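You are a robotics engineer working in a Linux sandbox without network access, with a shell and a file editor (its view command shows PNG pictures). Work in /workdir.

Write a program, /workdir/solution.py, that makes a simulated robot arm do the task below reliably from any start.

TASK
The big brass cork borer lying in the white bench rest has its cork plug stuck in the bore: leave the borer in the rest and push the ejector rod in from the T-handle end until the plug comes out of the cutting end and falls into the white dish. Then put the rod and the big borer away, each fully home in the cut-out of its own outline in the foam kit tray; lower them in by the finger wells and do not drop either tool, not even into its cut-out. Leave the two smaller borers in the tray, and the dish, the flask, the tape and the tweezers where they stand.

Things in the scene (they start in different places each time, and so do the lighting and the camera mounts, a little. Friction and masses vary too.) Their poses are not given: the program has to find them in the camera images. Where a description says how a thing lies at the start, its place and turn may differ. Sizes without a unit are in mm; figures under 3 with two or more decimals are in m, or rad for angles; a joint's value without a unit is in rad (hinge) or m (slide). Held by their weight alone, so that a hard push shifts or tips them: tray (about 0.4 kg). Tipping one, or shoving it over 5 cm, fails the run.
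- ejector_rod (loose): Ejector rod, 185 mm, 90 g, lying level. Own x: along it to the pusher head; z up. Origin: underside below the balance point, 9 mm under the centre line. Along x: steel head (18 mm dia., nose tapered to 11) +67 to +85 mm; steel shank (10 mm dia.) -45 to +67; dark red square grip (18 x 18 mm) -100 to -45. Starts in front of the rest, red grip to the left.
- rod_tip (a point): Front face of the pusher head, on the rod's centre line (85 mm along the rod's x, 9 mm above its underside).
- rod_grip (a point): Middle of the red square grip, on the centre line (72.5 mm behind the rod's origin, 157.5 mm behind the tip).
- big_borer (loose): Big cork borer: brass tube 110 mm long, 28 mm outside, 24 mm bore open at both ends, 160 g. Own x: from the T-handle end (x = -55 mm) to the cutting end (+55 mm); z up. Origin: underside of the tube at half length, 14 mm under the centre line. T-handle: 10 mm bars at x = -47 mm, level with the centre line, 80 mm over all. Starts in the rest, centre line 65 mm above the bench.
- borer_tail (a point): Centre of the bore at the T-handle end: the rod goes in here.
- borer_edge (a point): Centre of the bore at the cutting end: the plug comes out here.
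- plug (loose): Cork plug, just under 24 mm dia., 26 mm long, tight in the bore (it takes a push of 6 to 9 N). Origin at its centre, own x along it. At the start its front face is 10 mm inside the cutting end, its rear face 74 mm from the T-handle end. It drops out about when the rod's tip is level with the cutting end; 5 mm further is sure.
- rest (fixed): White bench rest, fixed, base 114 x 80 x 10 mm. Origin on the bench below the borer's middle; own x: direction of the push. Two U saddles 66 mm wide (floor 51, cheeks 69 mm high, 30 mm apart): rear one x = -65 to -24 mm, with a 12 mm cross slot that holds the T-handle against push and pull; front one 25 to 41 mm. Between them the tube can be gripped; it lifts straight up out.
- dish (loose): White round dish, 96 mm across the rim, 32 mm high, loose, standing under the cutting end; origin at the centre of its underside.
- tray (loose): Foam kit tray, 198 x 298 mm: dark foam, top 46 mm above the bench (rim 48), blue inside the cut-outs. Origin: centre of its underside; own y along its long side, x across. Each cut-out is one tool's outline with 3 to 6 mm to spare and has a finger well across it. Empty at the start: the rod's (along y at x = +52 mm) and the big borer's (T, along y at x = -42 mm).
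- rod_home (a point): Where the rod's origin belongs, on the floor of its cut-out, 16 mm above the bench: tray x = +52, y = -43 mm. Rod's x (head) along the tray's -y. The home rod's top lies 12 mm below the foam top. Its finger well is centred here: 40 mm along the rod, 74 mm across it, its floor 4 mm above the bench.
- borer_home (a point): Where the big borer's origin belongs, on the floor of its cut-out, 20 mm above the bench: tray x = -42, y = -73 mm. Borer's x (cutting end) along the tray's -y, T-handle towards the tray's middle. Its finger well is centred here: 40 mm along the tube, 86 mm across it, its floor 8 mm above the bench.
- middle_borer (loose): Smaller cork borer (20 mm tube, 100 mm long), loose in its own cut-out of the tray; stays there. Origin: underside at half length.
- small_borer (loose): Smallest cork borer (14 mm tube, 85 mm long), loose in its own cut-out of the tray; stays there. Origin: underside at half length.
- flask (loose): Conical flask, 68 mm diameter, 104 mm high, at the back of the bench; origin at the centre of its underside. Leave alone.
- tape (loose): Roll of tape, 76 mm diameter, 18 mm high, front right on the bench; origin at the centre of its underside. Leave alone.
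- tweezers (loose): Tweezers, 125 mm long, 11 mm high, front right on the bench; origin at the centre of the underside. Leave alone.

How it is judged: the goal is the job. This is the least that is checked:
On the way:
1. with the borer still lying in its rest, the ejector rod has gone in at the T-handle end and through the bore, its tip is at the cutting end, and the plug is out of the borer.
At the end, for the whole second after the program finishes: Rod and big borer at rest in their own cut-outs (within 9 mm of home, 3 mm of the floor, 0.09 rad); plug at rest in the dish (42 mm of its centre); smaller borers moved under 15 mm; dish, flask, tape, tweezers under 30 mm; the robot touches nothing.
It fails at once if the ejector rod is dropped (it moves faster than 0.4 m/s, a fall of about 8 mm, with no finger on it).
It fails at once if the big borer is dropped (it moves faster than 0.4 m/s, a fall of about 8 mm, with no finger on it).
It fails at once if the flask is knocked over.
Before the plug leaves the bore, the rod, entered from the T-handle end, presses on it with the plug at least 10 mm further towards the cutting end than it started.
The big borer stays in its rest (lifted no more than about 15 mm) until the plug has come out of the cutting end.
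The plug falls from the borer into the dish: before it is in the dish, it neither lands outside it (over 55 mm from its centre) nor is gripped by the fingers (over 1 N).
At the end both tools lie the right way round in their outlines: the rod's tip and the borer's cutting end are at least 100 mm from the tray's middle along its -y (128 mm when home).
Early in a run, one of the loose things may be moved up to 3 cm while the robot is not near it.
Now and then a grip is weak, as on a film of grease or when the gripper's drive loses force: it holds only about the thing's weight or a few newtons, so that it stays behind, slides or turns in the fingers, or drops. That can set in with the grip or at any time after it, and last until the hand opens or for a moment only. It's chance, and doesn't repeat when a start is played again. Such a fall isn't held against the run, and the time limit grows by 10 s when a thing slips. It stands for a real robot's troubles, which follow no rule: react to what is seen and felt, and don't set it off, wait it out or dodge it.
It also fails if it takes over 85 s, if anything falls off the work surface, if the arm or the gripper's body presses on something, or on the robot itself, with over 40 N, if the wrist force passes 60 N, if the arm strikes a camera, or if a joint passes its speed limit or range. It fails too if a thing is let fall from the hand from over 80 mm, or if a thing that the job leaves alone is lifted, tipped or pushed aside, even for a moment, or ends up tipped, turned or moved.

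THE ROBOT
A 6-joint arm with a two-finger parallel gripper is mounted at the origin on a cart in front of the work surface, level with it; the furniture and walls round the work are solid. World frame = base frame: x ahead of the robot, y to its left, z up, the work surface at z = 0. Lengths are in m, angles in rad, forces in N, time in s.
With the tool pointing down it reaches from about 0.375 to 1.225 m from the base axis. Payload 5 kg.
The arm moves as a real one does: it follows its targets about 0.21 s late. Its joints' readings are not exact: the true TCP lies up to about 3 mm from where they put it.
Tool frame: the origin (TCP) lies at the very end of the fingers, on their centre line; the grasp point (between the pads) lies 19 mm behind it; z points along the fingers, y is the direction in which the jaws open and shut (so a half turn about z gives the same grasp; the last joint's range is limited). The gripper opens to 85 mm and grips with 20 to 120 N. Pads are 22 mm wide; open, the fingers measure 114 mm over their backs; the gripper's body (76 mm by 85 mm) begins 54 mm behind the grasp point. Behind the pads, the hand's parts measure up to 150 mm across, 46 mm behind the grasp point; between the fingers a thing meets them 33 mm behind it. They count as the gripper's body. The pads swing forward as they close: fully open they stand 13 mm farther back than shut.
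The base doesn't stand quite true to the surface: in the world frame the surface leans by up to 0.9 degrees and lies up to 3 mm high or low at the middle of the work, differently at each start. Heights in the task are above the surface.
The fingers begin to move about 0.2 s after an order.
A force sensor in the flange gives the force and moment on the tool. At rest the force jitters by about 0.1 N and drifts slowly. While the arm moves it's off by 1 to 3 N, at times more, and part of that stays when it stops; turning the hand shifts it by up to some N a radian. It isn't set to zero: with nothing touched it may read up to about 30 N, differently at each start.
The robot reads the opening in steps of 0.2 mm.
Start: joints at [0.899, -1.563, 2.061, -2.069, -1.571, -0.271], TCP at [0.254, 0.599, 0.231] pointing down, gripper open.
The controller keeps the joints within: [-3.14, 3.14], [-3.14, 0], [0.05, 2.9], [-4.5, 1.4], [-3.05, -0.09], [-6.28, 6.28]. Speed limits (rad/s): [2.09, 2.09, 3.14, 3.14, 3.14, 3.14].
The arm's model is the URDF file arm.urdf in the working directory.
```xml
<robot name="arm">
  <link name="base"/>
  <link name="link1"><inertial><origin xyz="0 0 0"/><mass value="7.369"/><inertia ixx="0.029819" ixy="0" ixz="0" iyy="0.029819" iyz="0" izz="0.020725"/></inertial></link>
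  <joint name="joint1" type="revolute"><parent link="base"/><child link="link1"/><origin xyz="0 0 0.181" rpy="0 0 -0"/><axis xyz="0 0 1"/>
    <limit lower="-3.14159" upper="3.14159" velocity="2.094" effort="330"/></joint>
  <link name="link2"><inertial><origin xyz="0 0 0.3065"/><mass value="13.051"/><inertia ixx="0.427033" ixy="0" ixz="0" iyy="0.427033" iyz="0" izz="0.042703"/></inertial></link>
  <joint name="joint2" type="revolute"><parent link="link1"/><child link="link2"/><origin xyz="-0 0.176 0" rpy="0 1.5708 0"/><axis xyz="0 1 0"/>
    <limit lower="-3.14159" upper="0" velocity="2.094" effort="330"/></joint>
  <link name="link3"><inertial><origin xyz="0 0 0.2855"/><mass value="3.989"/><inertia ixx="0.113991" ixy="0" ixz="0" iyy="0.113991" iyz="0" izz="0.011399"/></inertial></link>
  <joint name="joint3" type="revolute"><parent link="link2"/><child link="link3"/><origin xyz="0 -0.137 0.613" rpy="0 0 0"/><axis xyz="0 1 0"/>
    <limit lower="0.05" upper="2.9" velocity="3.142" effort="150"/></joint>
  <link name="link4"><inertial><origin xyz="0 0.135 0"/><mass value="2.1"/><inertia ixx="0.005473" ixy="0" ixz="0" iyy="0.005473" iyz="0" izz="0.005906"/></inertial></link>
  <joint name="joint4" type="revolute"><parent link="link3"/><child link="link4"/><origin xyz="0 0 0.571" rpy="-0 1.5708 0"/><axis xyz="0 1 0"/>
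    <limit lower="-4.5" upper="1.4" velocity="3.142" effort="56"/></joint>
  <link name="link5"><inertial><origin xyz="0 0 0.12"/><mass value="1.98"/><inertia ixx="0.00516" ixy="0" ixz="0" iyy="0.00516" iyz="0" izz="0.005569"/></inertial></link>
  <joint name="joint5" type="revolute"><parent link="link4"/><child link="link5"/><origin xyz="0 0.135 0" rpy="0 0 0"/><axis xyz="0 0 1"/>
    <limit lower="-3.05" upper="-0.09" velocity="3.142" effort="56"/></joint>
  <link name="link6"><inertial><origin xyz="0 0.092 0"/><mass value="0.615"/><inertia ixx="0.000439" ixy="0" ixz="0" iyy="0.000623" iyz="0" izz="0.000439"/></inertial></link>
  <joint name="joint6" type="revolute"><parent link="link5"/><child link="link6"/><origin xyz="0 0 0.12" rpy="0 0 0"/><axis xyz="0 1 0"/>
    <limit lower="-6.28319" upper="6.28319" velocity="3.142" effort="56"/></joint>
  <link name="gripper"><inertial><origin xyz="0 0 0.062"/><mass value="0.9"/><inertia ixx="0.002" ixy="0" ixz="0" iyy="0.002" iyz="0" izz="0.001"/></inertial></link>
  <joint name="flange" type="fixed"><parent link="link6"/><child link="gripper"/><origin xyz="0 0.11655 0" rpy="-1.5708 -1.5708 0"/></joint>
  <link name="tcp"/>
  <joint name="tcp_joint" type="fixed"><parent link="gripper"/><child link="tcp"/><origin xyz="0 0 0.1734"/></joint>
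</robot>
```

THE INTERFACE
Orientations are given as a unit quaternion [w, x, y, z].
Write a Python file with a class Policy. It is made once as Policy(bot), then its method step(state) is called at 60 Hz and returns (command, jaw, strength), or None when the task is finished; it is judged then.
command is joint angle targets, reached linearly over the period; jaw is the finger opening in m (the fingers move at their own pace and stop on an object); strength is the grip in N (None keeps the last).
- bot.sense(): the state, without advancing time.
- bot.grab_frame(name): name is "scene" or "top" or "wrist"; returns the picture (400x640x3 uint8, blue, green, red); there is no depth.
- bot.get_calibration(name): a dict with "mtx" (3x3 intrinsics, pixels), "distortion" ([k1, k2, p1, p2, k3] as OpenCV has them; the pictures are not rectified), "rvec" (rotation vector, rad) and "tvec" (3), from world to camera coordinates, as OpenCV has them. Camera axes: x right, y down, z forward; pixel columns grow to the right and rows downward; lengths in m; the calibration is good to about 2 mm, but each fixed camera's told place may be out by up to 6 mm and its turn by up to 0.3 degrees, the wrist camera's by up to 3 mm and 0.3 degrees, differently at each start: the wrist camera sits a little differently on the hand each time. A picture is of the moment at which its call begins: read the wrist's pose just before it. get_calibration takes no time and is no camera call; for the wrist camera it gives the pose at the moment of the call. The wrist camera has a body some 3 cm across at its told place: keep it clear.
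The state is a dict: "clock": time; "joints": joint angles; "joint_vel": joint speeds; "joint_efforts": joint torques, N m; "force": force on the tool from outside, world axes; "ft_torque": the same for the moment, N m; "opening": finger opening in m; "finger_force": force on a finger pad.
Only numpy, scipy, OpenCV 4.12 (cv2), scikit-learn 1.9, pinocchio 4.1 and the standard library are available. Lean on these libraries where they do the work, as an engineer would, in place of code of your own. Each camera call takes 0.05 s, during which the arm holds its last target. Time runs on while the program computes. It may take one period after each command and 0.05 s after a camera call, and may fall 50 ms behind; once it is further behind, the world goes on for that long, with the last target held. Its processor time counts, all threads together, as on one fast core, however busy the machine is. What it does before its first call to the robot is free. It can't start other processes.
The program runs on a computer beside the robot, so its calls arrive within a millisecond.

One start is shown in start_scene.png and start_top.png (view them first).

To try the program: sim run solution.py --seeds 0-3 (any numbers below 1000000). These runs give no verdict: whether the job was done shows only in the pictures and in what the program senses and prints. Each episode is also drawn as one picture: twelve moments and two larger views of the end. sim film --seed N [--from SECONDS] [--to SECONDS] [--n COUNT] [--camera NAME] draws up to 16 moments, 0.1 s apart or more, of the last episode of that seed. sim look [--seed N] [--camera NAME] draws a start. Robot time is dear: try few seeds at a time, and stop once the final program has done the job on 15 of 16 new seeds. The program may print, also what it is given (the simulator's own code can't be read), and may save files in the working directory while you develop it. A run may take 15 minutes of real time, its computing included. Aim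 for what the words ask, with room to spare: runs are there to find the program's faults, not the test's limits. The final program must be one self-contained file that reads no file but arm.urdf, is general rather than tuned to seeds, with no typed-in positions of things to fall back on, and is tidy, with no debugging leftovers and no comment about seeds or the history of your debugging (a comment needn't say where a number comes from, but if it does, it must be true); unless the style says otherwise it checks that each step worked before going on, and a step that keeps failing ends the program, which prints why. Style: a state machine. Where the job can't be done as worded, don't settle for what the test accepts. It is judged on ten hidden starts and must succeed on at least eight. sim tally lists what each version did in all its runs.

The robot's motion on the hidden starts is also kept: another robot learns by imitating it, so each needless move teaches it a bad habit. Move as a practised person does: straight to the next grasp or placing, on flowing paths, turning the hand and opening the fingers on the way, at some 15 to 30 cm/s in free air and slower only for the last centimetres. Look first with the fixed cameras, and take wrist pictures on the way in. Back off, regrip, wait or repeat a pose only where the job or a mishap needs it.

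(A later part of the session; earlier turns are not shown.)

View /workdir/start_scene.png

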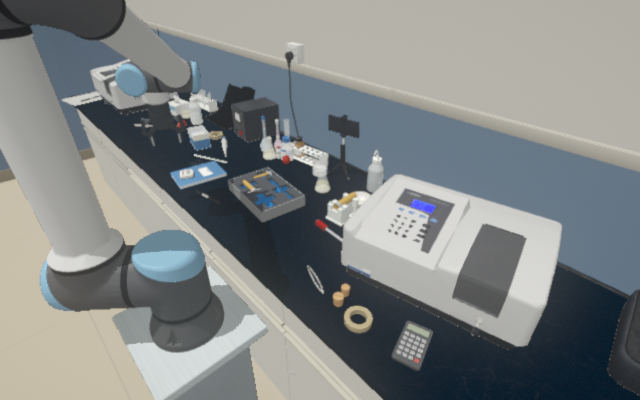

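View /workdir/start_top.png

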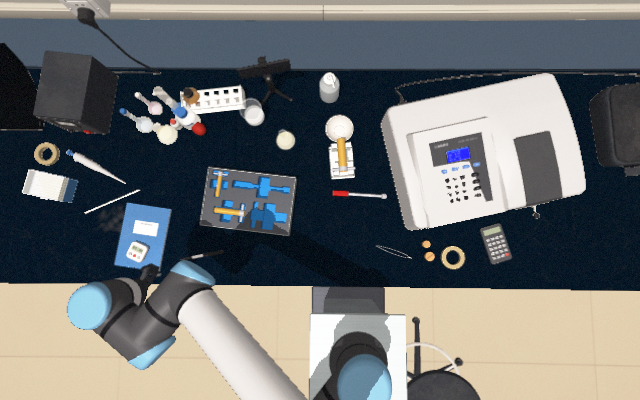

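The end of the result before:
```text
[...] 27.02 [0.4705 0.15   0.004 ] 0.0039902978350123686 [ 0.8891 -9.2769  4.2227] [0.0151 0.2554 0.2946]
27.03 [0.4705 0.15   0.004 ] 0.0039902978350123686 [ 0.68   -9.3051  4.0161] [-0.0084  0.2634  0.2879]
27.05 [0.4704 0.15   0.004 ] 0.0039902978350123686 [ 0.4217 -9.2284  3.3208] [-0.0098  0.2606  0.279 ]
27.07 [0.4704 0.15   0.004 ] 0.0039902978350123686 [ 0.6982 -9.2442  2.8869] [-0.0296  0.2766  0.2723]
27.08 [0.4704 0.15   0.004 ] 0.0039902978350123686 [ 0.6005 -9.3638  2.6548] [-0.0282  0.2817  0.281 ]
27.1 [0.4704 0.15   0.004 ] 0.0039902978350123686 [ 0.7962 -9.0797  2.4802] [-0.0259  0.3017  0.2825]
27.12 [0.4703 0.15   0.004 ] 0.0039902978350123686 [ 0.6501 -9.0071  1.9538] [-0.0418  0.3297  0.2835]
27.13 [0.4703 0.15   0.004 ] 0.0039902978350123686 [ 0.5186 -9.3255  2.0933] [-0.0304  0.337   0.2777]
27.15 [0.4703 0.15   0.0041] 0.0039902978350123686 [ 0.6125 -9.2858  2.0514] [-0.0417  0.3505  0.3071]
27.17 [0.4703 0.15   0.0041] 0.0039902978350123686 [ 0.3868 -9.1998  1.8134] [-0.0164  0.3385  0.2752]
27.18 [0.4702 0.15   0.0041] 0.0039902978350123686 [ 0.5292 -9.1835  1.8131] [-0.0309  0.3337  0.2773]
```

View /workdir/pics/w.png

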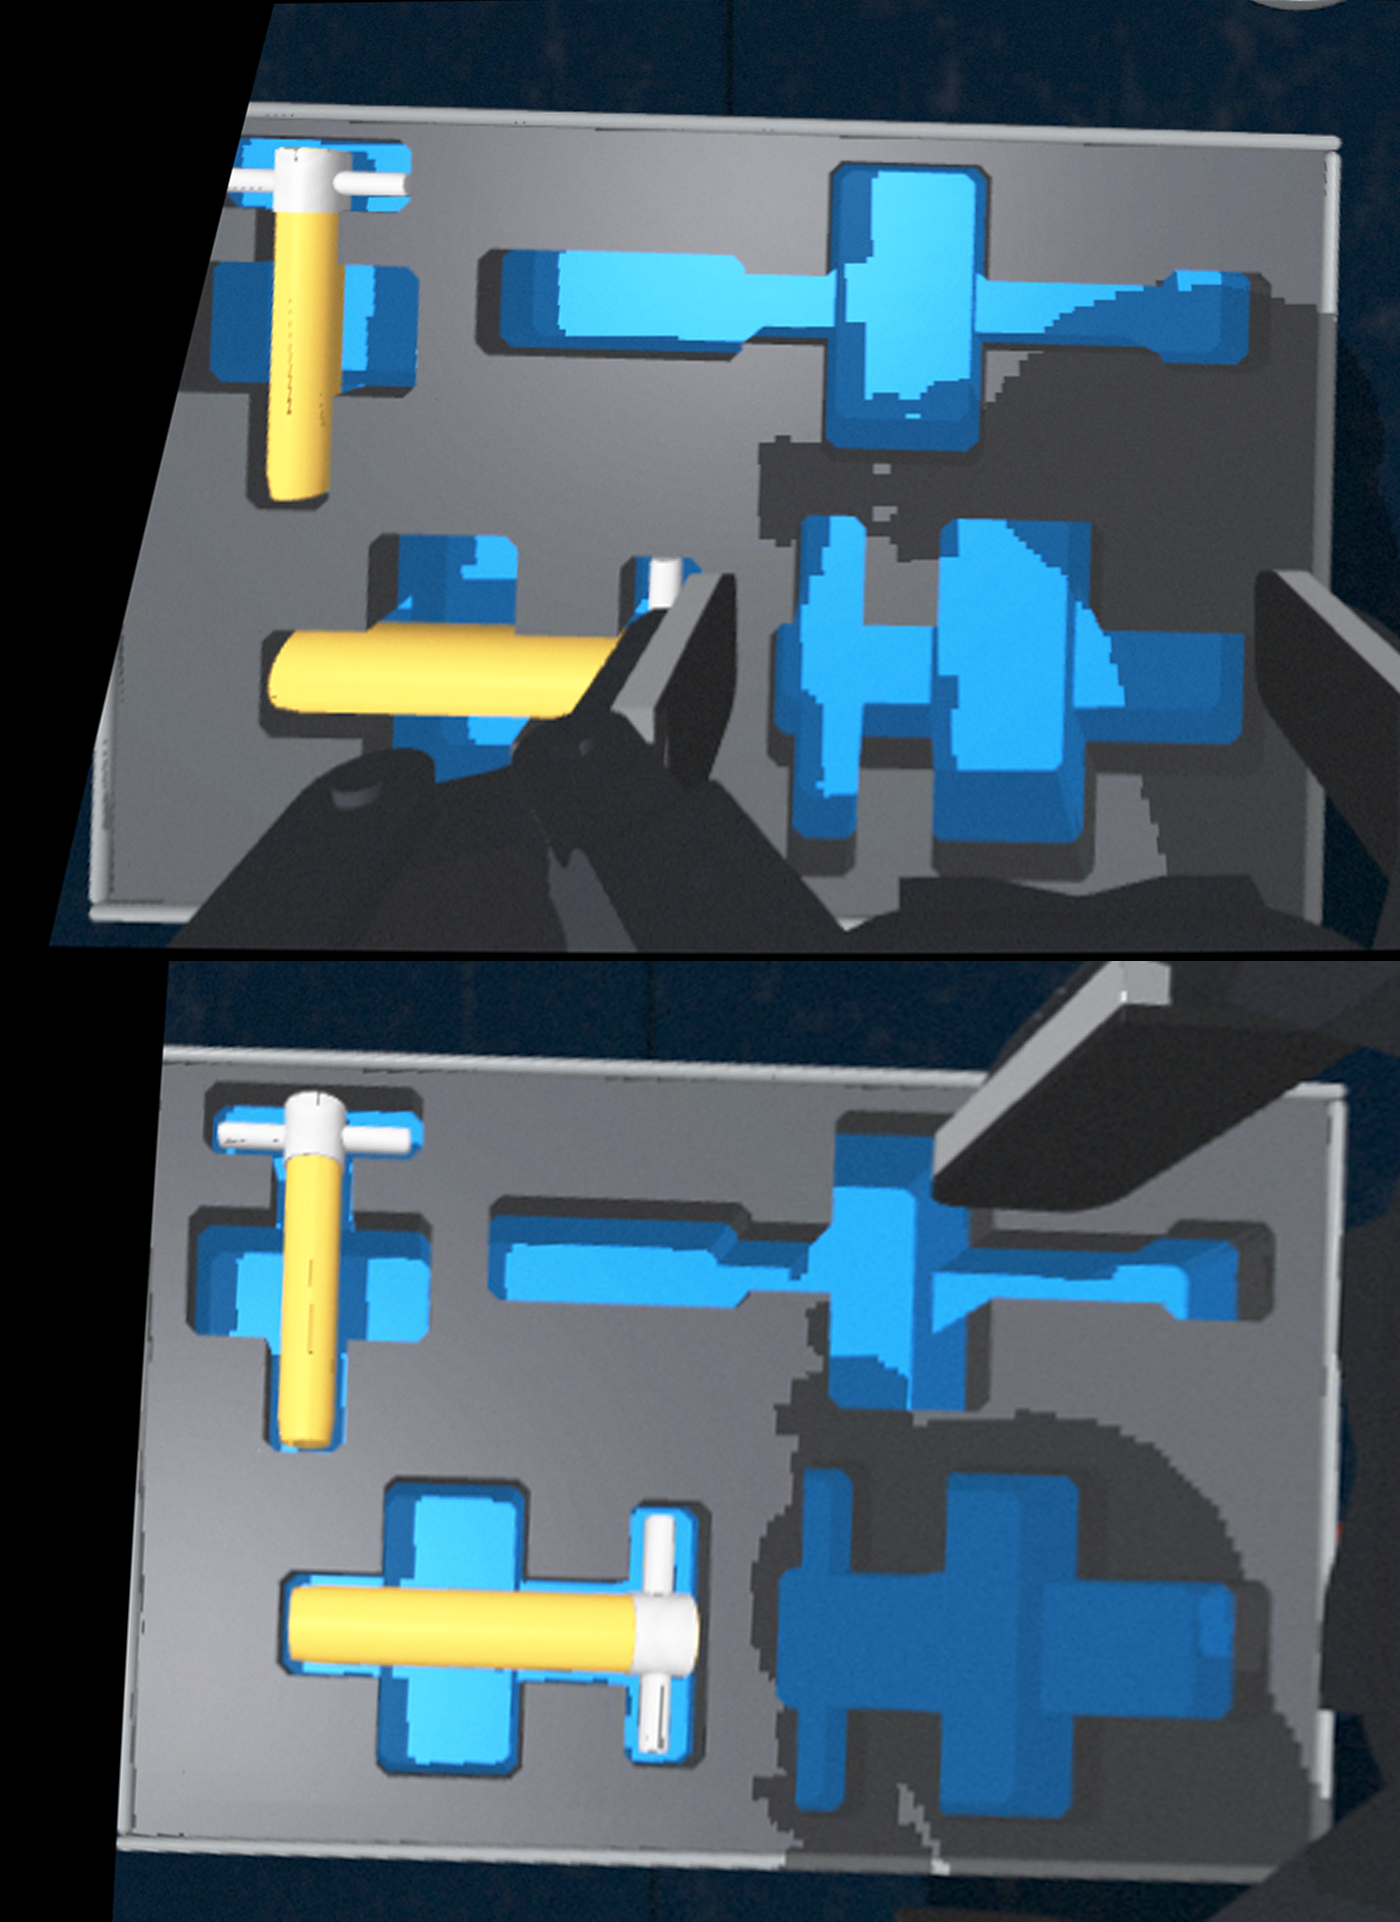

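```bash
cd /workdir; cat > /tmp/a.py <<'E'
import sys;sys.path.insert(0,'dev')
from common import *
log,pics=pickle.load(open('data/survey.pkl','rb'))
def cr(i,x,y,w,h,k): return cv2.resize(pics[i][3][y:y+h,x:x+w],None,fx=k,fy=k,interpolation=cv2.INTER_CUBIC)
a=np.hstack([cr(15,170,70,300,200,3),cr(16,220,90,300,250,3)[:600]])
b=np.hstack([cr(23,290,170,150,150,4),cr(26,290,170,150,150,4),cr(19,360,0,150,150,4)])
c=np.hstack([cr(16,270,240,150,150,4),cr(15,170,250,100,100,6),cr(15,455,250,100,100,6)])
cv2.imwrite('pics/w.png',np.vstack([a,b,c]))
E
python /tmp/a.py
```

View /workdir/pics/w.png

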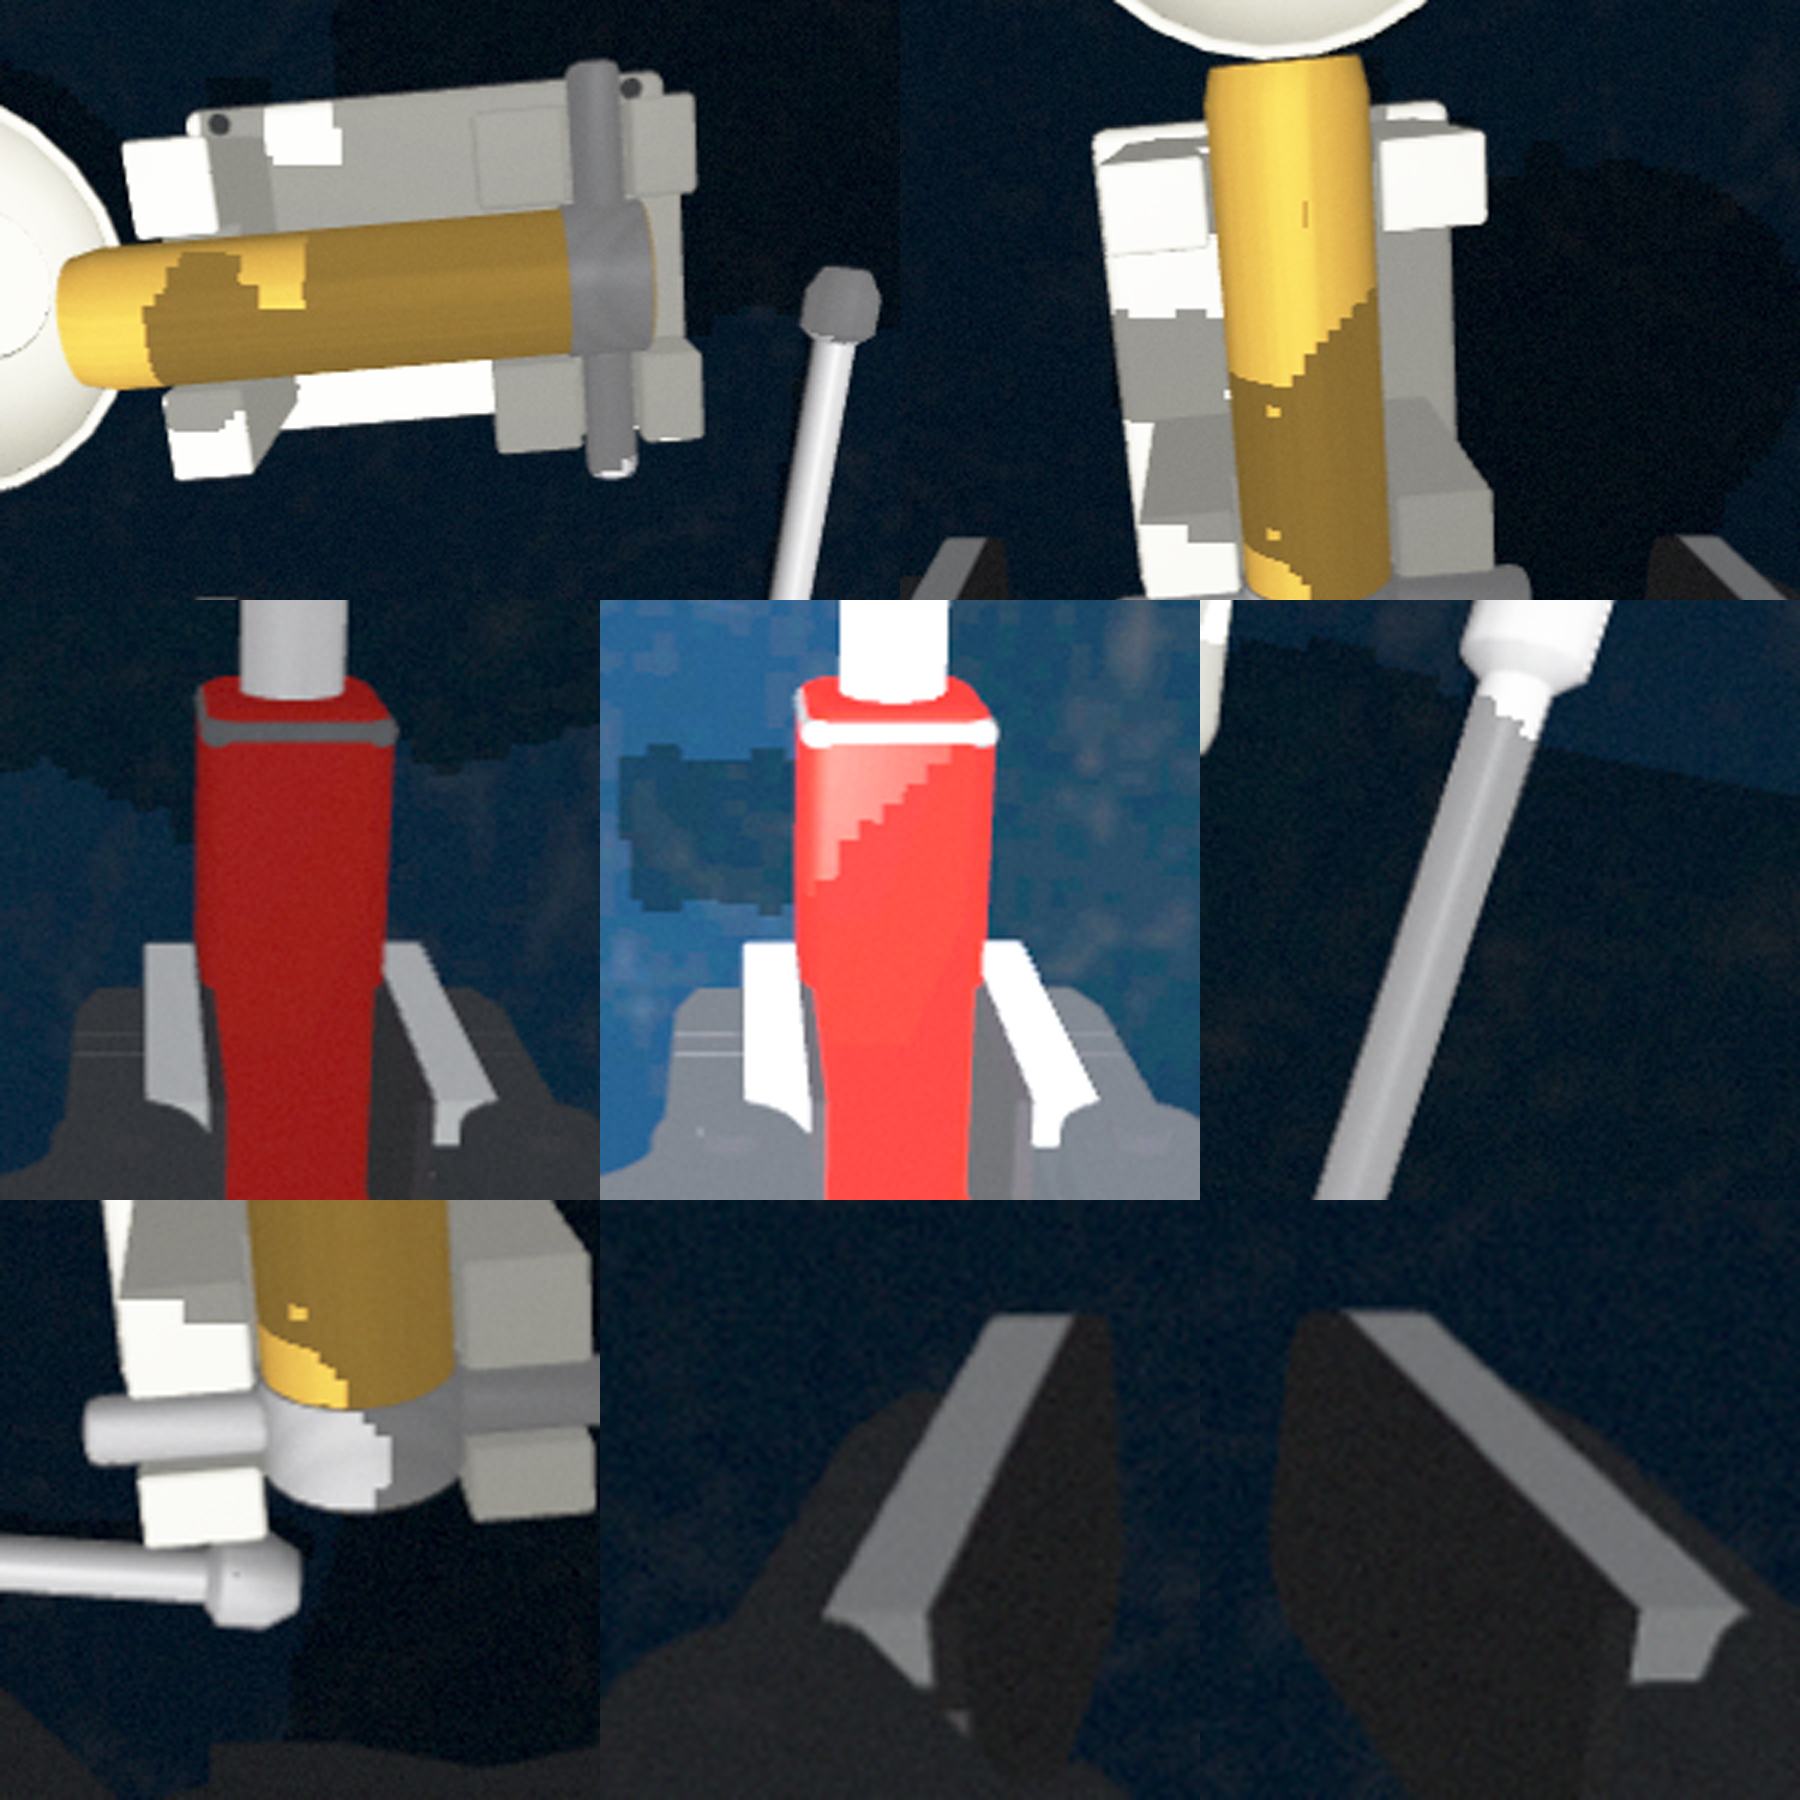

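```bash
cd /workdir; cat > dev/p1.py <<'E'
"""Eject the plug from the big cork borer, then put the rod and the borer away.

The top camera finds the rod, the borer and the tray. Wrist pictures taken on
the move refine them: the edges of each thing's model are fitted to the picture
in one Kalman filter, which also holds the lean of the bench and the error of
the camera's mount. The same edge fit watches a held tool for slips. Motion is
a sum of overlapping smooth strokes, so a goal can change without a stop. The
job itself is the state machine in `Policy`.

Units are m, rad, N and s, except that shapes are written in mm.
"""
from dataclasses import dataclass
from enum import Enum, auto
from typing import Callable

import cv2
import numpy as np
import pinocchio as pin

cv2.setNumThreads(1)

MM = 1e-3
PERIOD = 1 / 60
DOWN = np.diag([1.0, -1.0, -1.0, 1.0])


# ---------------------------------------------------------------- geometry

def frame(shift=(0, 0, 0), turn=(0, 0, 0)):
    """Homogeneous transform from a shift and a rotation vector."""
    pose = np.eye(4)
    pose[:3, :3] = pin.exp3(np.array(turn, float))
    pose[:3, 3] = shift
    return pose


def inverse(pose):
    return np.linalg.inv(pose)


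def apply(pose, points):
    return np.asarray(points) @ pose[:3, :3].T + pose[:3, 3]


def heading(pose):
    return np.arctan2(pose[1, 0], pose[0, 0])


def pitch(pose):
    """How far the pose's x axis dips below the horizontal."""
    return -np.arcsin(pose[2, 0])


def wrap(angle):
    return (angle + np.pi) % (2 * np.pi) - np.pi


def raised(pose, height):
    return frame((0, 0, height)) @ pose


# ------------------------------------------------------------ shape models

# Colour channels in which a thing outshines its surroundings: weights of B, G
# and R, and the share by which the channel must fall across a true edge.
RED, BRASS, BLUE, STEEL = range(4)
CHANNELS = np.float32([[-.5, -.5, 1], [-1, .5, .5], [1, 0, -1], [0, 0, 1]])
EDGE_FALL = np.array([0.55, 0.55, 0.6, 0.3])


def edge(points, tangents, channel):
    """Rows of point, tangent and channel. The thing is left of the tangent."""
    points = np.atleast_2d(points)
    return np.column_stack([points, np.broadcast_to(tangents, points.shape),
                            np.full(len(points), channel)])


def line(start, end, channel, spacing=3.0):
    span = np.subtract(end, start)
    length = np.linalg.norm(span)
    points = np.linspace(start, end, int(length / spacing) + 2)
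    return edge(points, span / length, channel)


def towards_eye(eye, y, z):
    """Distance of the eye from a line along x, and two normals of the line."""
    distance = np.hypot(eye[1] - y, eye[2] - z)
    up = np.array([0, eye[1] - y, eye[2] - z]) / distance
    return distance, up, np.array([0, up[2], -up[1]])


def flank(eye, side, x0, x1, radius, z, channel, y=0.0):
    """The left (side 1) or right (-1) outline of a cylinder along x."""
    distance, up, left = towards_eye(eye, y, z)
    sine = min(radius / distance, 1.0)
    offset = radius * (sine * up + side * np.sqrt(1 - sine ** 2) * left)
    ends = np.array([[x1, y, z], [x0, y, z]]) + offset
    return line(*ends[::side], channel)


def arc(eye, facing, x, radius, z, channel):
    """The visible part of a cylinder's front (facing 1) or rear (-1) rim."""
    _, up, left = towards_eye(eye, 0.0, z)
    angles = np.linspace(-0.7, 0.7, 7)[:, None]
    points = [x, 0, z] + radius * (np.cos(angles) * up + np.sin(angles) * left)
    return edge(points, facing * (np.cos(angles) * left - np.sin(angles) * up), channel)


def rod_edges(eye):
    edges = [line((-47, -5, 18), (-47, 5, 18), RED, 1.5),
             line((-98, 5, 18), (-98, -5, 18), RED, 1.5)]
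    for side in (1, -1):
        corner_z = 2 if side * eye[1] > 9 else 16
        edges.append(flank(eye, side, -95, -50, 2, corner_z, RED, y=7 * side))
        edges.append(flank(eye, side, -36, 60, 5, 9, STEEL))
        edges.append(flank(eye, side, 71, 77, 9, 9, STEEL))
    if -60 < eye[0] < 85:
        edges.append(arc(eye, 1, 85, 5.5, 9, STEEL))
    return np.vstack(edges)


def borer_edges(eye):
    edges = [arc(eye, -1, -39.5, 14, 14, BRASS)]
    for side in (1, -1):
        behind_cheeks = side * eye[1] > 0.2 * eye[2]
        span = (-20, 20) if behind_cheeks else (-36, 46)
        edges.append(flank(eye, side, *span, 14, 14, BRASS))
    if eye[0] < 55:
        edges.append(arc(eye, 1, 55, 12.5, 14, BRASS))
    return np.vstack(edges)


def pad_edges(_eye):
    """The grey side faces of the wide open finger pads, in the tool frame."""
    x, inner, outer, tip, root = PADS
    return np.vstack([
        line((x, inner, root), (x, inner, tip - 2), STEEL, 1.5),
        line((x, inner + 1, tip), (x, outer - 1, tip), STEEL, 0.7),
        line((x, outer, tip - 2), (x, outer, root), STEEL, 1.5),
        line((x, -inner, tip - 2), (x, -inner, root), STEEL, 1.5)])
PADS = [11, 43.7, 50, -13, -46]


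# The rod's and the big borer's cut-outs as rectangles x0, x1, y0, y1.
CUT_OUTS = np.array([(39, 65, -2, 63), (43, 61, -112, 2), (39, 65, -134, -108),
                     (15, 89, -63, -23), (-59.5, -24.5, -134, -12),
                     (-87, 3, -35, -17), (-85, 1, -93, -53)], float)
FOAM_TOP, BLUE_TOP = 46.0, 35.0


def cut_out_outline():
    edges = []
    for index, (x0, x1, y0, y1) in enumerate(CUT_OUTS):
        corners = np.array([(x0, y0, 0), (x1, y0, 0), (x1, y1, 0), (x0, y1, 0)])
        sides = []
        for a, b in zip(corners, np.roll(corners, -1, axis=0)):
            chamfer = 5 * (b - a) / np.linalg.norm(b - a)
            sides.append(line(a + chamfer, b - chamfer, BLUE, 4.0))
        sides = np.vstack(sides)
        others = np.delete(CUT_OUTS, index, axis=0) + [-5, 5, -5, 5]
        x, y = sides[:, :1], sides[:, 1:2]
        merged = (x > others[:, 0]) & (x < others[:, 1]) & (y > others[:, 2]) & (y < others[:, 3])
        edges.append(sides[~merged.any(axis=1)])
    return np.vstack(edges)


TRAY_OUTLINE = cut_out_outline()


def tray_edges(eye):
    """The blue ends at the foam's top, or lower where a wall faces the eye."""
    edges = TRAY_OUTLINE.copy()
    inward = np.column_stack([-edges[:, 4], edges[:, 3]])
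    wall_seen = np.sum(inward * (eye[:2] - edges[:, :2]), axis=1) > 0
    edges[:, 2] = np.where(wall_seen, BLUE_TOP, FOAM_TOP)
    return edges


@dataclass(frozen=True, eq=False)
class Part:
    name: str
    edges: Callable        # eye position -> edges, in the part's own frame
    patches: dict          # channel -> rectangles of that colour, seen from above
    patch_height: float
    radius: float


ROD = Part("rod", rod_edges,
           {RED: [(-100, -45, -9, 9)], STEEL: [(-45, 67, -5, 5), (67, 85, -9, 9)]}, 11, 110)
BORER = Part("borer", borer_edges, {BRASS: [(-39.5, 55, -14, 14)]}, 15, 66)
TRAY = Part("tray", tray_edges, {BLUE: CUT_OUTS}, 41, 160)


# ------------------------------------------------------------------ vision

class View:
    """One picture and the told pose of the camera that took it."""

    FINGER_ROW = 254       # the hand hides the wrist picture from here down

    def __init__(self, image, calibration, hand=None):
        self.image = image
        self.matrix = calibration["mtx"]
        self.k1 = calibration["distortion"][0]
        self.camera = inverse(frame(calibration["tvec"], calibration["rvec"]))
        self.hand = hand
        self.last_row = image.shape[0] - 4 if hand is None else self.FINGER_ROW

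    def project(self, points):
        """Pixels of points given in the camera's frame."""
        plane = points[..., :2] / np.maximum(points[..., 2:], 0.01)
        plane = plane * (1 + self.k1 * np.sum(plane ** 2, axis=-1, keepdims=True))
        return plane * np.diag(self.matrix)[:2] + self.matrix[:2, 2]

    def shows(self, pixels, last_row=None):
        u, v = pixels[..., 0], pixels[..., 1]
        return (u > 4) & (u < self.image.shape[1] - 5) & (v > 4) & (v < (last_row or self.last_row))

    def sample(self, pixels):
        return cv2.remap(self.image, pixels.astype(np.float32), None, cv2.INTER_LINEAR,
                         borderMode=cv2.BORDER_REPLICATE).astype(np.float32)

    def plan(self, plane, half_cells, cell):
        """The picture laid on a plane (in the camera's frame), and where it is valid."""
        steps = np.arange(-half_cells, half_cells + 1, dtype=np.float32) * cell
        plane = plane.astype(np.float32)
        pixels = self.project(plane[:3, 3] + steps[None, :, None] * plane[:3, 0]
                              + steps[:, None, None] * plane[:3, 1])
        return self.sample(pixels), self.shows(pixels)


def colour_mask(plan, channel, cell):
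    level = plan @ CHANNELS[channel]
    if channel == STEEL:
        size = int(0.024 / cell) | 1
        return cv2.morphologyEx(level, cv2.MORPH_TOPHAT, np.ones((size, size), np.uint8)) > 40
    return level > 0.33 * (np.maximum(plan[..., 0], plan[..., 2]) + 30)


def template(rectangles, angle, half_cells, cell):
    """Weights summing to 1 over the turned rectangles and -1 in a band round them."""
    inside = np.zeros((2 * half_cells + 1,) * 2, np.uint8)
    turn = frame(turn=(0, 0, angle))[:2, :2] * MM / cell
    for x0, x1, y0, y1 in rectangles:
        corners = np.array([(x0, y0), (x1, y0), (x1, y1), (x0, y1)]) @ turn.T + half_cells
        cv2.fillConvexPoly(inside, np.round(corners * 16).astype(np.int32), 1, shift=4)
    size = 2 * round(0.008 / cell) + 1
    band = cv2.dilate(inside, np.ones((size, size), np.uint8)) - inside
    return np.float32(inside / inside.sum() - band / band.sum())


def match(view, part, plane, reach, angles, cell, ignore=None):
    """Best match of a part's colour patches within `reach` of a plane's origin.

    Returns the score (1 is perfect; what is out of sight counts as 0) and the
    part's x, y and turn on the plane. `ignore` marks plane points to leave out.
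    """
    half, free = int(part.radius * MM / cell), int(reach / cell)
    plan, valid = view.plan(plane @ frame((0, 0, part.patch_height * MM)), half + free, cell)
    if ignore is not None:
        steps = np.arange(-half - free, half + free + 1) * cell
        valid &= ~ignore(*np.meshgrid(steps, steps))
    masks = {channel: np.float32((colour_mask(plan, channel, cell) - 0.5) * valid)
             for channel in part.patches}
    best = (-1.0, np.zeros(3))
    for angle in angles:
        scores = sum(cv2.matchTemplate(masks[channel], template(rectangles, angle, half, cell),
                                       cv2.TM_CCORR)
                     for channel, rectangles in part.patches.items())
        _, score, _, (column, row) = cv2.minMaxLoc(scores / len(masks))
        if score > best[0]:
            best = (score, np.array([(column - free) * cell, (row - free) * cell, angle]))
    return best


def find_edges(view, edges, pose, reach, last_row):
    """Search across each model edge for the one in the picture.

    Returns the edges found, their normals in the picture and their offsets (px).
    """
    points = edges[:, :3] * MM
    pixels = view.project(apply(pose, points))
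    shown = view.shows(pixels, last_row)
    if not shown.any():
        return edges[:0], np.zeros((0, 2)), np.zeros(0)
    edges, points, pixels = edges[shown], points[shown], pixels[shown]
    along = view.project(apply(pose, points + edges[:, 3:6] * 1e-4)) - pixels
    normals = np.column_stack([-along[:, 1], along[:, 0]]) / np.linalg.norm(along, axis=1)[:, None]
    channels = edges[:, 6].astype(int)

    steps = np.arange(-reach - 2, reach + 3)
    colours = view.sample(pixels[:, None] + steps[None, :, None] * normals[:, None])
    level = np.einsum("nsc,nc->ns", colours, CHANNELS[channels])
    inner, outer = level[:, :-4], level[:, 4:]
    plausible = (inner > 35) & (inner - outer > EDGE_FALL[channels, None] * inner)
    slope = (level[:, 1:-3] - level[:, 3:-1]) * plausible
    peak = np.argmax(slope / (1 + (steps[2:-2] / reach) ** 2), axis=1)

    rows = np.arange(len(edges))
    window = peak[:, None] + np.arange(4)
    falls = np.maximum(-np.diff(level, axis=1)[rows[:, None], window], 1e-3)
    offsets = np.sum(falls * (steps[window] + 0.5), axis=1) / falls.sum(axis=1)
    found = slope[rows, peak] > 12
    return edges[found], normals[found], offsets[found]


def fit_edges(view, outline, pose_of, mean, covariance, reaches=(8, 4, 3), last_row=None):
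    """Kalman update of a state from one thing's edges in a picture.

    `pose_of` maps the state to the thing's pose in the camera's frame. The
    picture's own small pose error and the blooming of each colour channel are
    estimated along with it. Returns the mean, the covariance and the edges
    that agree with the result.
    """
    size = len(mean)
    prior_mean = np.concatenate([mean, np.zeros(10)])
    prior = np.diag(np.repeat([0, 0.15 * MM, 0.0004, 0.3], [size, 3, 3, 4]) ** 2)
    prior[:size, :size] = covariance

    def pose_at(state):
        return frame(state[size:size + 3], state[size + 3:size + 6]) @ pose_of(state[:size])

    state, pose = prior_mean, pose_at(prior_mean)
    slopes = np.array([(pose_at(state + step) - pose)[:3] / 1e-6
                       for step in 1e-6 * np.eye(size + 10)])
    for reach in reaches:
        edges, normals, offsets = find_edges(view, outline(inverse(pose)[:3, 3] / MM),
                                             pose, reach, last_row)
        if len(edges) < 8:
            return mean, covariance, edges[:0]
        points = np.column_stack([edges[:, :3] * MM, np.ones(len(edges))])
        seen = points @ pose[:3].T
        gradient = np.column_stack([normals, -np.sum(normals * seen[:, :2], axis=1) / seen[:, 2]])
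        gradient *= view.matrix[0, 0] / seen[:, 2:]
        jacobian = (gradient[:, :, None] * points[:, None]).reshape(-1, 12) @ slopes.reshape(-1, 12).T
        jacobian[:, -4:] = np.eye(4)[edges[:, 6].astype(int)]
        innovation = offsets + jacobian[:, :-4] @ (state - prior_mean)[:-4]
        weights = np.ones(len(edges))
        for scale in (reach / 2, reach / 4, 0.6, 0.6):
            weighted = jacobian.T * weights / 0.5 ** 2
            posterior = np.linalg.solve(np.eye(size + 10) + prior @ weighted @ jacobian, prior)
            change = posterior @ weighted @ innovation
            residuals = innovation - jacobian @ change
            weights = 1 / (1 + (residuals / scale) ** 2)
        state = prior_mean + change
        pose = pose_at(state)
    posterior = posterior[:size, :size]
    return state[:size], (posterior + posterior.T) / 2, edges[np.abs(residuals) < 1.2]


class Scene:
    """Kalman filter over the wrist camera's mount, the bench and the parts.

    The bench is a height and two leans. A part is x, y and heading on the
    bench, its height above it and its pitch.
    """

    MOUNT, BENCH = slice(0, 6), slice(6, 9)
    SLOTS = {TRAY: slice(9, 14), ROD: slice(14, 19), BORER: slice(19, 24)}

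    def __init__(self):
        self.mean = np.zeros(24)
        self.covariance = np.diag(np.repeat([1.5 * MM, 0.003, 3 * MM, 0.008, 0], [3, 3, 1, 2, 15]) ** 2)
        self.middle = np.zeros(3)

    def bench(self, state=None):
        height, lean_x, lean_y = (self.mean if state is None else state)[self.BENCH]
        return frame(self.middle + [0, 0, height], (lean_x, lean_y, 0)) @ frame(-self.middle)

    def pose(self, part, state=None):
        x, y, turn, z, dip = (self.mean if state is None else state)[self.SLOTS[part]]
        return self.bench(state) @ frame((x, y, z), (0, 0, turn)) @ frame(turn=(0, dip, 0))

    def camera(self, view, state=None):
        if view.hand is None:
            return view.camera
        mount = (self.mean if state is None else state)[self.MOUNT]
        return view.camera @ frame(mount[:3], mount[3:])

    def put(self, part, pose, spread=4 * MM, level=True):
        """Forget where a part was and start again from a rough pose."""
        slot, local = self.SLOTS[part], inverse(self.bench()) @ pose
        self.mean[slot] = local[0, 3], local[1, 3], heading(local), local[2, 3], pitch(local)
        self.covariance[slot] = self.covariance[:, slot] = 0
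        upright = [0.2 * MM, 0.001] if level else [8 * MM, 0.15]
        self.covariance[slot, slot] = np.diag(np.square([spread, spread, 0.06, *upright]))

    def calibrate(self, view):
        """Correct the camera's mount by the finger pads, which must be wide open."""
        self.mean, self.covariance, edges = fit_edges(
            view, pad_edges, lambda state: inverse(self.camera(view, state)) @ view.hand,
            self.mean, self.covariance, last_row=330)
        return len(edges) > 30

    def refine(self, view, part):
        """Fit a part's edges; tells whether enough of them were in the picture."""
        mean, covariance, edges = fit_edges(
            view, part.edges,
            lambda state: inverse(self.camera(view, state)) @ self.pose(part, state),
            self.mean, self.covariance)
        if len(edges) < 25:
            return False
        self.mean, self.covariance = mean, covariance
        return True
E
cat > /tmp/a.py <<'E'
import sys,time;sys.path.insert(0,'dev')
import common as C,pickle,glob
from p1 import *
import p1
np.set_printoptions(precision=3,suppress=True,linewidth=200)
res=[];ims=[]
for f in sorted(glob.glob('data/start_*.pkl')):
    d=pickle.load(open(f,'rb'))
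    v=View(*d['top']);out={}
    t=time.process_time()
    for part,z,ang in ((TRAY,0,np.arange(-.7,.7,.08)),(ROD,0,np.arange(-np.pi,np.pi,.08)),(BORER,.051,np.arange(-.7,.7,.1))):
        pl=frame((.6,.2,z));s,(x,y,a)=match(v,part,inverse(v.camera)@pl,.35,ang,.004)
        pl=pl@frame((x,y,0),(0,0,a));s2,(x,y,a)=match(v,part,inverse(v.camera)@pl,.008,np.linspace(-.08,.08,9),.0015)
        pl=pl@frame((x,y,0),(0,0,a));out[part]=pl
        print(part.name,'%.2f %.2f'%(s,s2),np.r_[pl[:2,3],heading(pl)],end=' ')
    g=inverse(out[ROD]@frame((-.0725,0,0)))@out[BORER]
    print('%.2f'%(time.process_time()-t),'rest corners in grip frame',apply(g,[[-.065,.033,0],[-.065,-.033,0]])[:,:2].ravel())
    s=Scene();v=View(*d['wrist'],C.fk(d['st']['joints']));ok=s.calibrate(v);res.append(np.r_[s.mean[:6]*1e3,ok,np.sqrt(np.diag(s.covariance))[:6]*1e3])
print(np.array(res),np.mean(res,0))
E
python /tmp/a.py
```

```text
tray 0.84 0.90 [ 0.559  0.422 -0.04 ] rod 0.73 0.83 [ 0.531  0.138 -1.662] borer 0.78 0.86 [0.64  0.033 0.1  ] 0.55 rest corners in grip frame [0.146 0.048 0.211 0.061]
tray 0.79 0.90 [ 0.484  0.445 -0.1  ] rod 0.85 0.85 [ 0.476  0.164 -1.962] borer 0.71 0.83 [ 0.655  0.074 -0.04 ] 0.71 rest corners in grip frame [0.079 0.127 0.141 0.15 ]
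tray 0.84 0.92 [ 0.5    0.329 -0.14 ] rod 0.70 0.86 [ 0.501  0.007 -1.502] borer 0.76 0.86 [0.636 0.065 0.1  ] 0.58 rest corners in grip frame [-0.007  0.072  0.058  0.074]
tray 0.81 0.89 [ 0.544  0.412 -0.08 ] rod 0.76 0.85 [ 0.447  0.04  -1.882] borer 0.71 0.84 [ 0.578 -0.003  0.1  ] 0.68 rest corners in grip frame [0.068 0.066 0.129 0.092]
tray 0.80 0.89 [ 0.55   0.401 -0.18 ] rod 0.77 0.84 [ 0.461  0.059 -2.042] borer 0.73 0.84 [ 0.625  0.113 -0.1  ] 0.59 rest corners in grip frame [-0.057  0.049  0.004  0.073]
tray 0.81 0.90 [0.565 0.324 0.04 ] rod 0.77 0.84 [ 0.533  0.006 -1.522] borer 0.72 0.85 [ 0.665  0.007 -0.   ] 0.68 rest corners in grip frame [0.041 0.069 0.107 0.065]
tray 0.80 0.90 [ 0.501  0.426 -0.02 ] rod 0.74 0.86 [ 0.448 -0.011 -1.742] borer 0.71 0.78 [0.612 0.143 0.26 ] 0.57 rest corners in grip frame [-0.109  0.063 -0.049  0.09 ]
tray 0.79 0.88 [0.507 0.376 0.06 ] rod 0.75 0.83 [ 0.443  0.053 -1.742] borer 0.72 0.84 [ 0.572  0.062 -0.04 ] 0.59 rest corners in grip frame [0.017 0.057 0.083 0.065]
tray 0.83 0.91 [0.594 0.373 0.2  ] rod 0.77 0.84 [ 0.536  0.027 -1.562] borer 0.72 0.83 [0.665 0.122 0.04 ] 0.73 rest corners in grip frame [-0.052  0.064  0.014  0.066]
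tray 0.81 0.89 [0.51  0.383 0.1  ] rod 0.78 0.84 [ 0.543  0.038 -1.422] borer 0.73 0.85 [0.647 0.121 0.2  ] 0.67 rest corners in grip frame [-0.023  0.049  0.043  0.052]
tray 0.82 0.90 [0.516 0.38  0.16 ] rod 0.76 0.87 [ 0.529  0.089 -1.842] borer 0.70 0.85 [ 0.675  0.057 -0.1  ] 0.64 rest corners in grip frame [0.042 0.08  0.107 0.091]
tray 0.81 0.89 [0.505 0.444 0.14 ] rod 0.70 0.83 [ 0.518  0.127 -1.502] borer 0.75 0.84 [0.634 0.101 0.2  ] 0.71 rest corners in grip frame [0.082 0.046 0.147 0.055]
tray 0.83 0.90 [ 0.564  0.373 -0.12 ] rod 0.78 0.82 [ 0.427  0.156 -1.282] borer 0.71 0.81 [0.567 0.065 0.02 ] 0.69 rest corners in grip frame [0.151 0.055 0.214 0.037]
tray 0.81 0.91 [ 0.521  0.382 -0.   ] rod 0.72 0.87 [ 0.462  0.093 -1.642] borer 0.74 0.80 [0.656 0.022 0.1  ] 0.54 rest corners in grip frame [0.108 0.129 0.174 0.14 ]
[[  1.102   3.456   0.952  -1.825  -0.007  -0.047   0.      0.436   0.559   1.45    2.901   2.88    2.977]
 [ -3.174   0.022  -0.001   0.63   -0.639   0.666   0.      0.438   0.54    1.451   2.722   2.733   2.958]
 [ -4.544  -0.333  -0.085  -0.092  -2.281   1.161   0.      0.433   0.538   1.451   2.757   2.764   2.961]
 [ -1.457  -4.973  -1.357   3.089   0.266  -0.115   0.      0.455   0.531   1.452   2.663   2.68    2.955]
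 [ -1.898  -1.988  -7.317  -0.685   0.026   1.629   0.      0.457   0.431   0.576   2.631   2.686   2.935]
 [ -0.507  -2.149  -9.671  -1.08    0.823   1.996   1.      0.46    0.428   0.509   2.642   2.68    2.928]
 [ -1.435  -3.145  -7.416   1.073   1.214   1.644   0.      0.458   0.428   0.507   2.656   2.697   2.933]
 [ -3.726   0.491   0.135  -0.13   -1.466   0.955   0.      0.433   0.535   1.451   2.757   2.765   2.959]
 [ -3.827   1.513   0.409  -0.112  -1.134   1.247   0.      0.437   0.545   1.451   2.751   2.759   2.965]
 [ -1.504  -2.653 -10.571  -1.275   0.324   2.184   0.      0.46    0.432   0.521   2.692   2.728   2.935]
 [ -2.769   0.093   0.027  -0.268  -1.495   0.891   0.      0.436   0.529   1.451   2.74    2.745   2.951]
 [  0.321   4.488   1.221  -0.985   0.779   0.587   0.      0.422   0.534   1.45    2.879   2.867   2.971]
 [ -1.278  -4.16   -4.014   1.04   -0.472   0.333   0.      0.462   0.436   0.566   2.673   2.705   2.933]
 [ -1.407  -3.036  -8.125  -0.51   -0.247   1.496   0.      0.462   0.432   0.514   2.679   2.715   2.935]] [-1.864 -0.884 -3.272 -0.081 -0.308  1.045  0.071  0.446  0.493  1.057  2.725  2.743  2.95 ]
```

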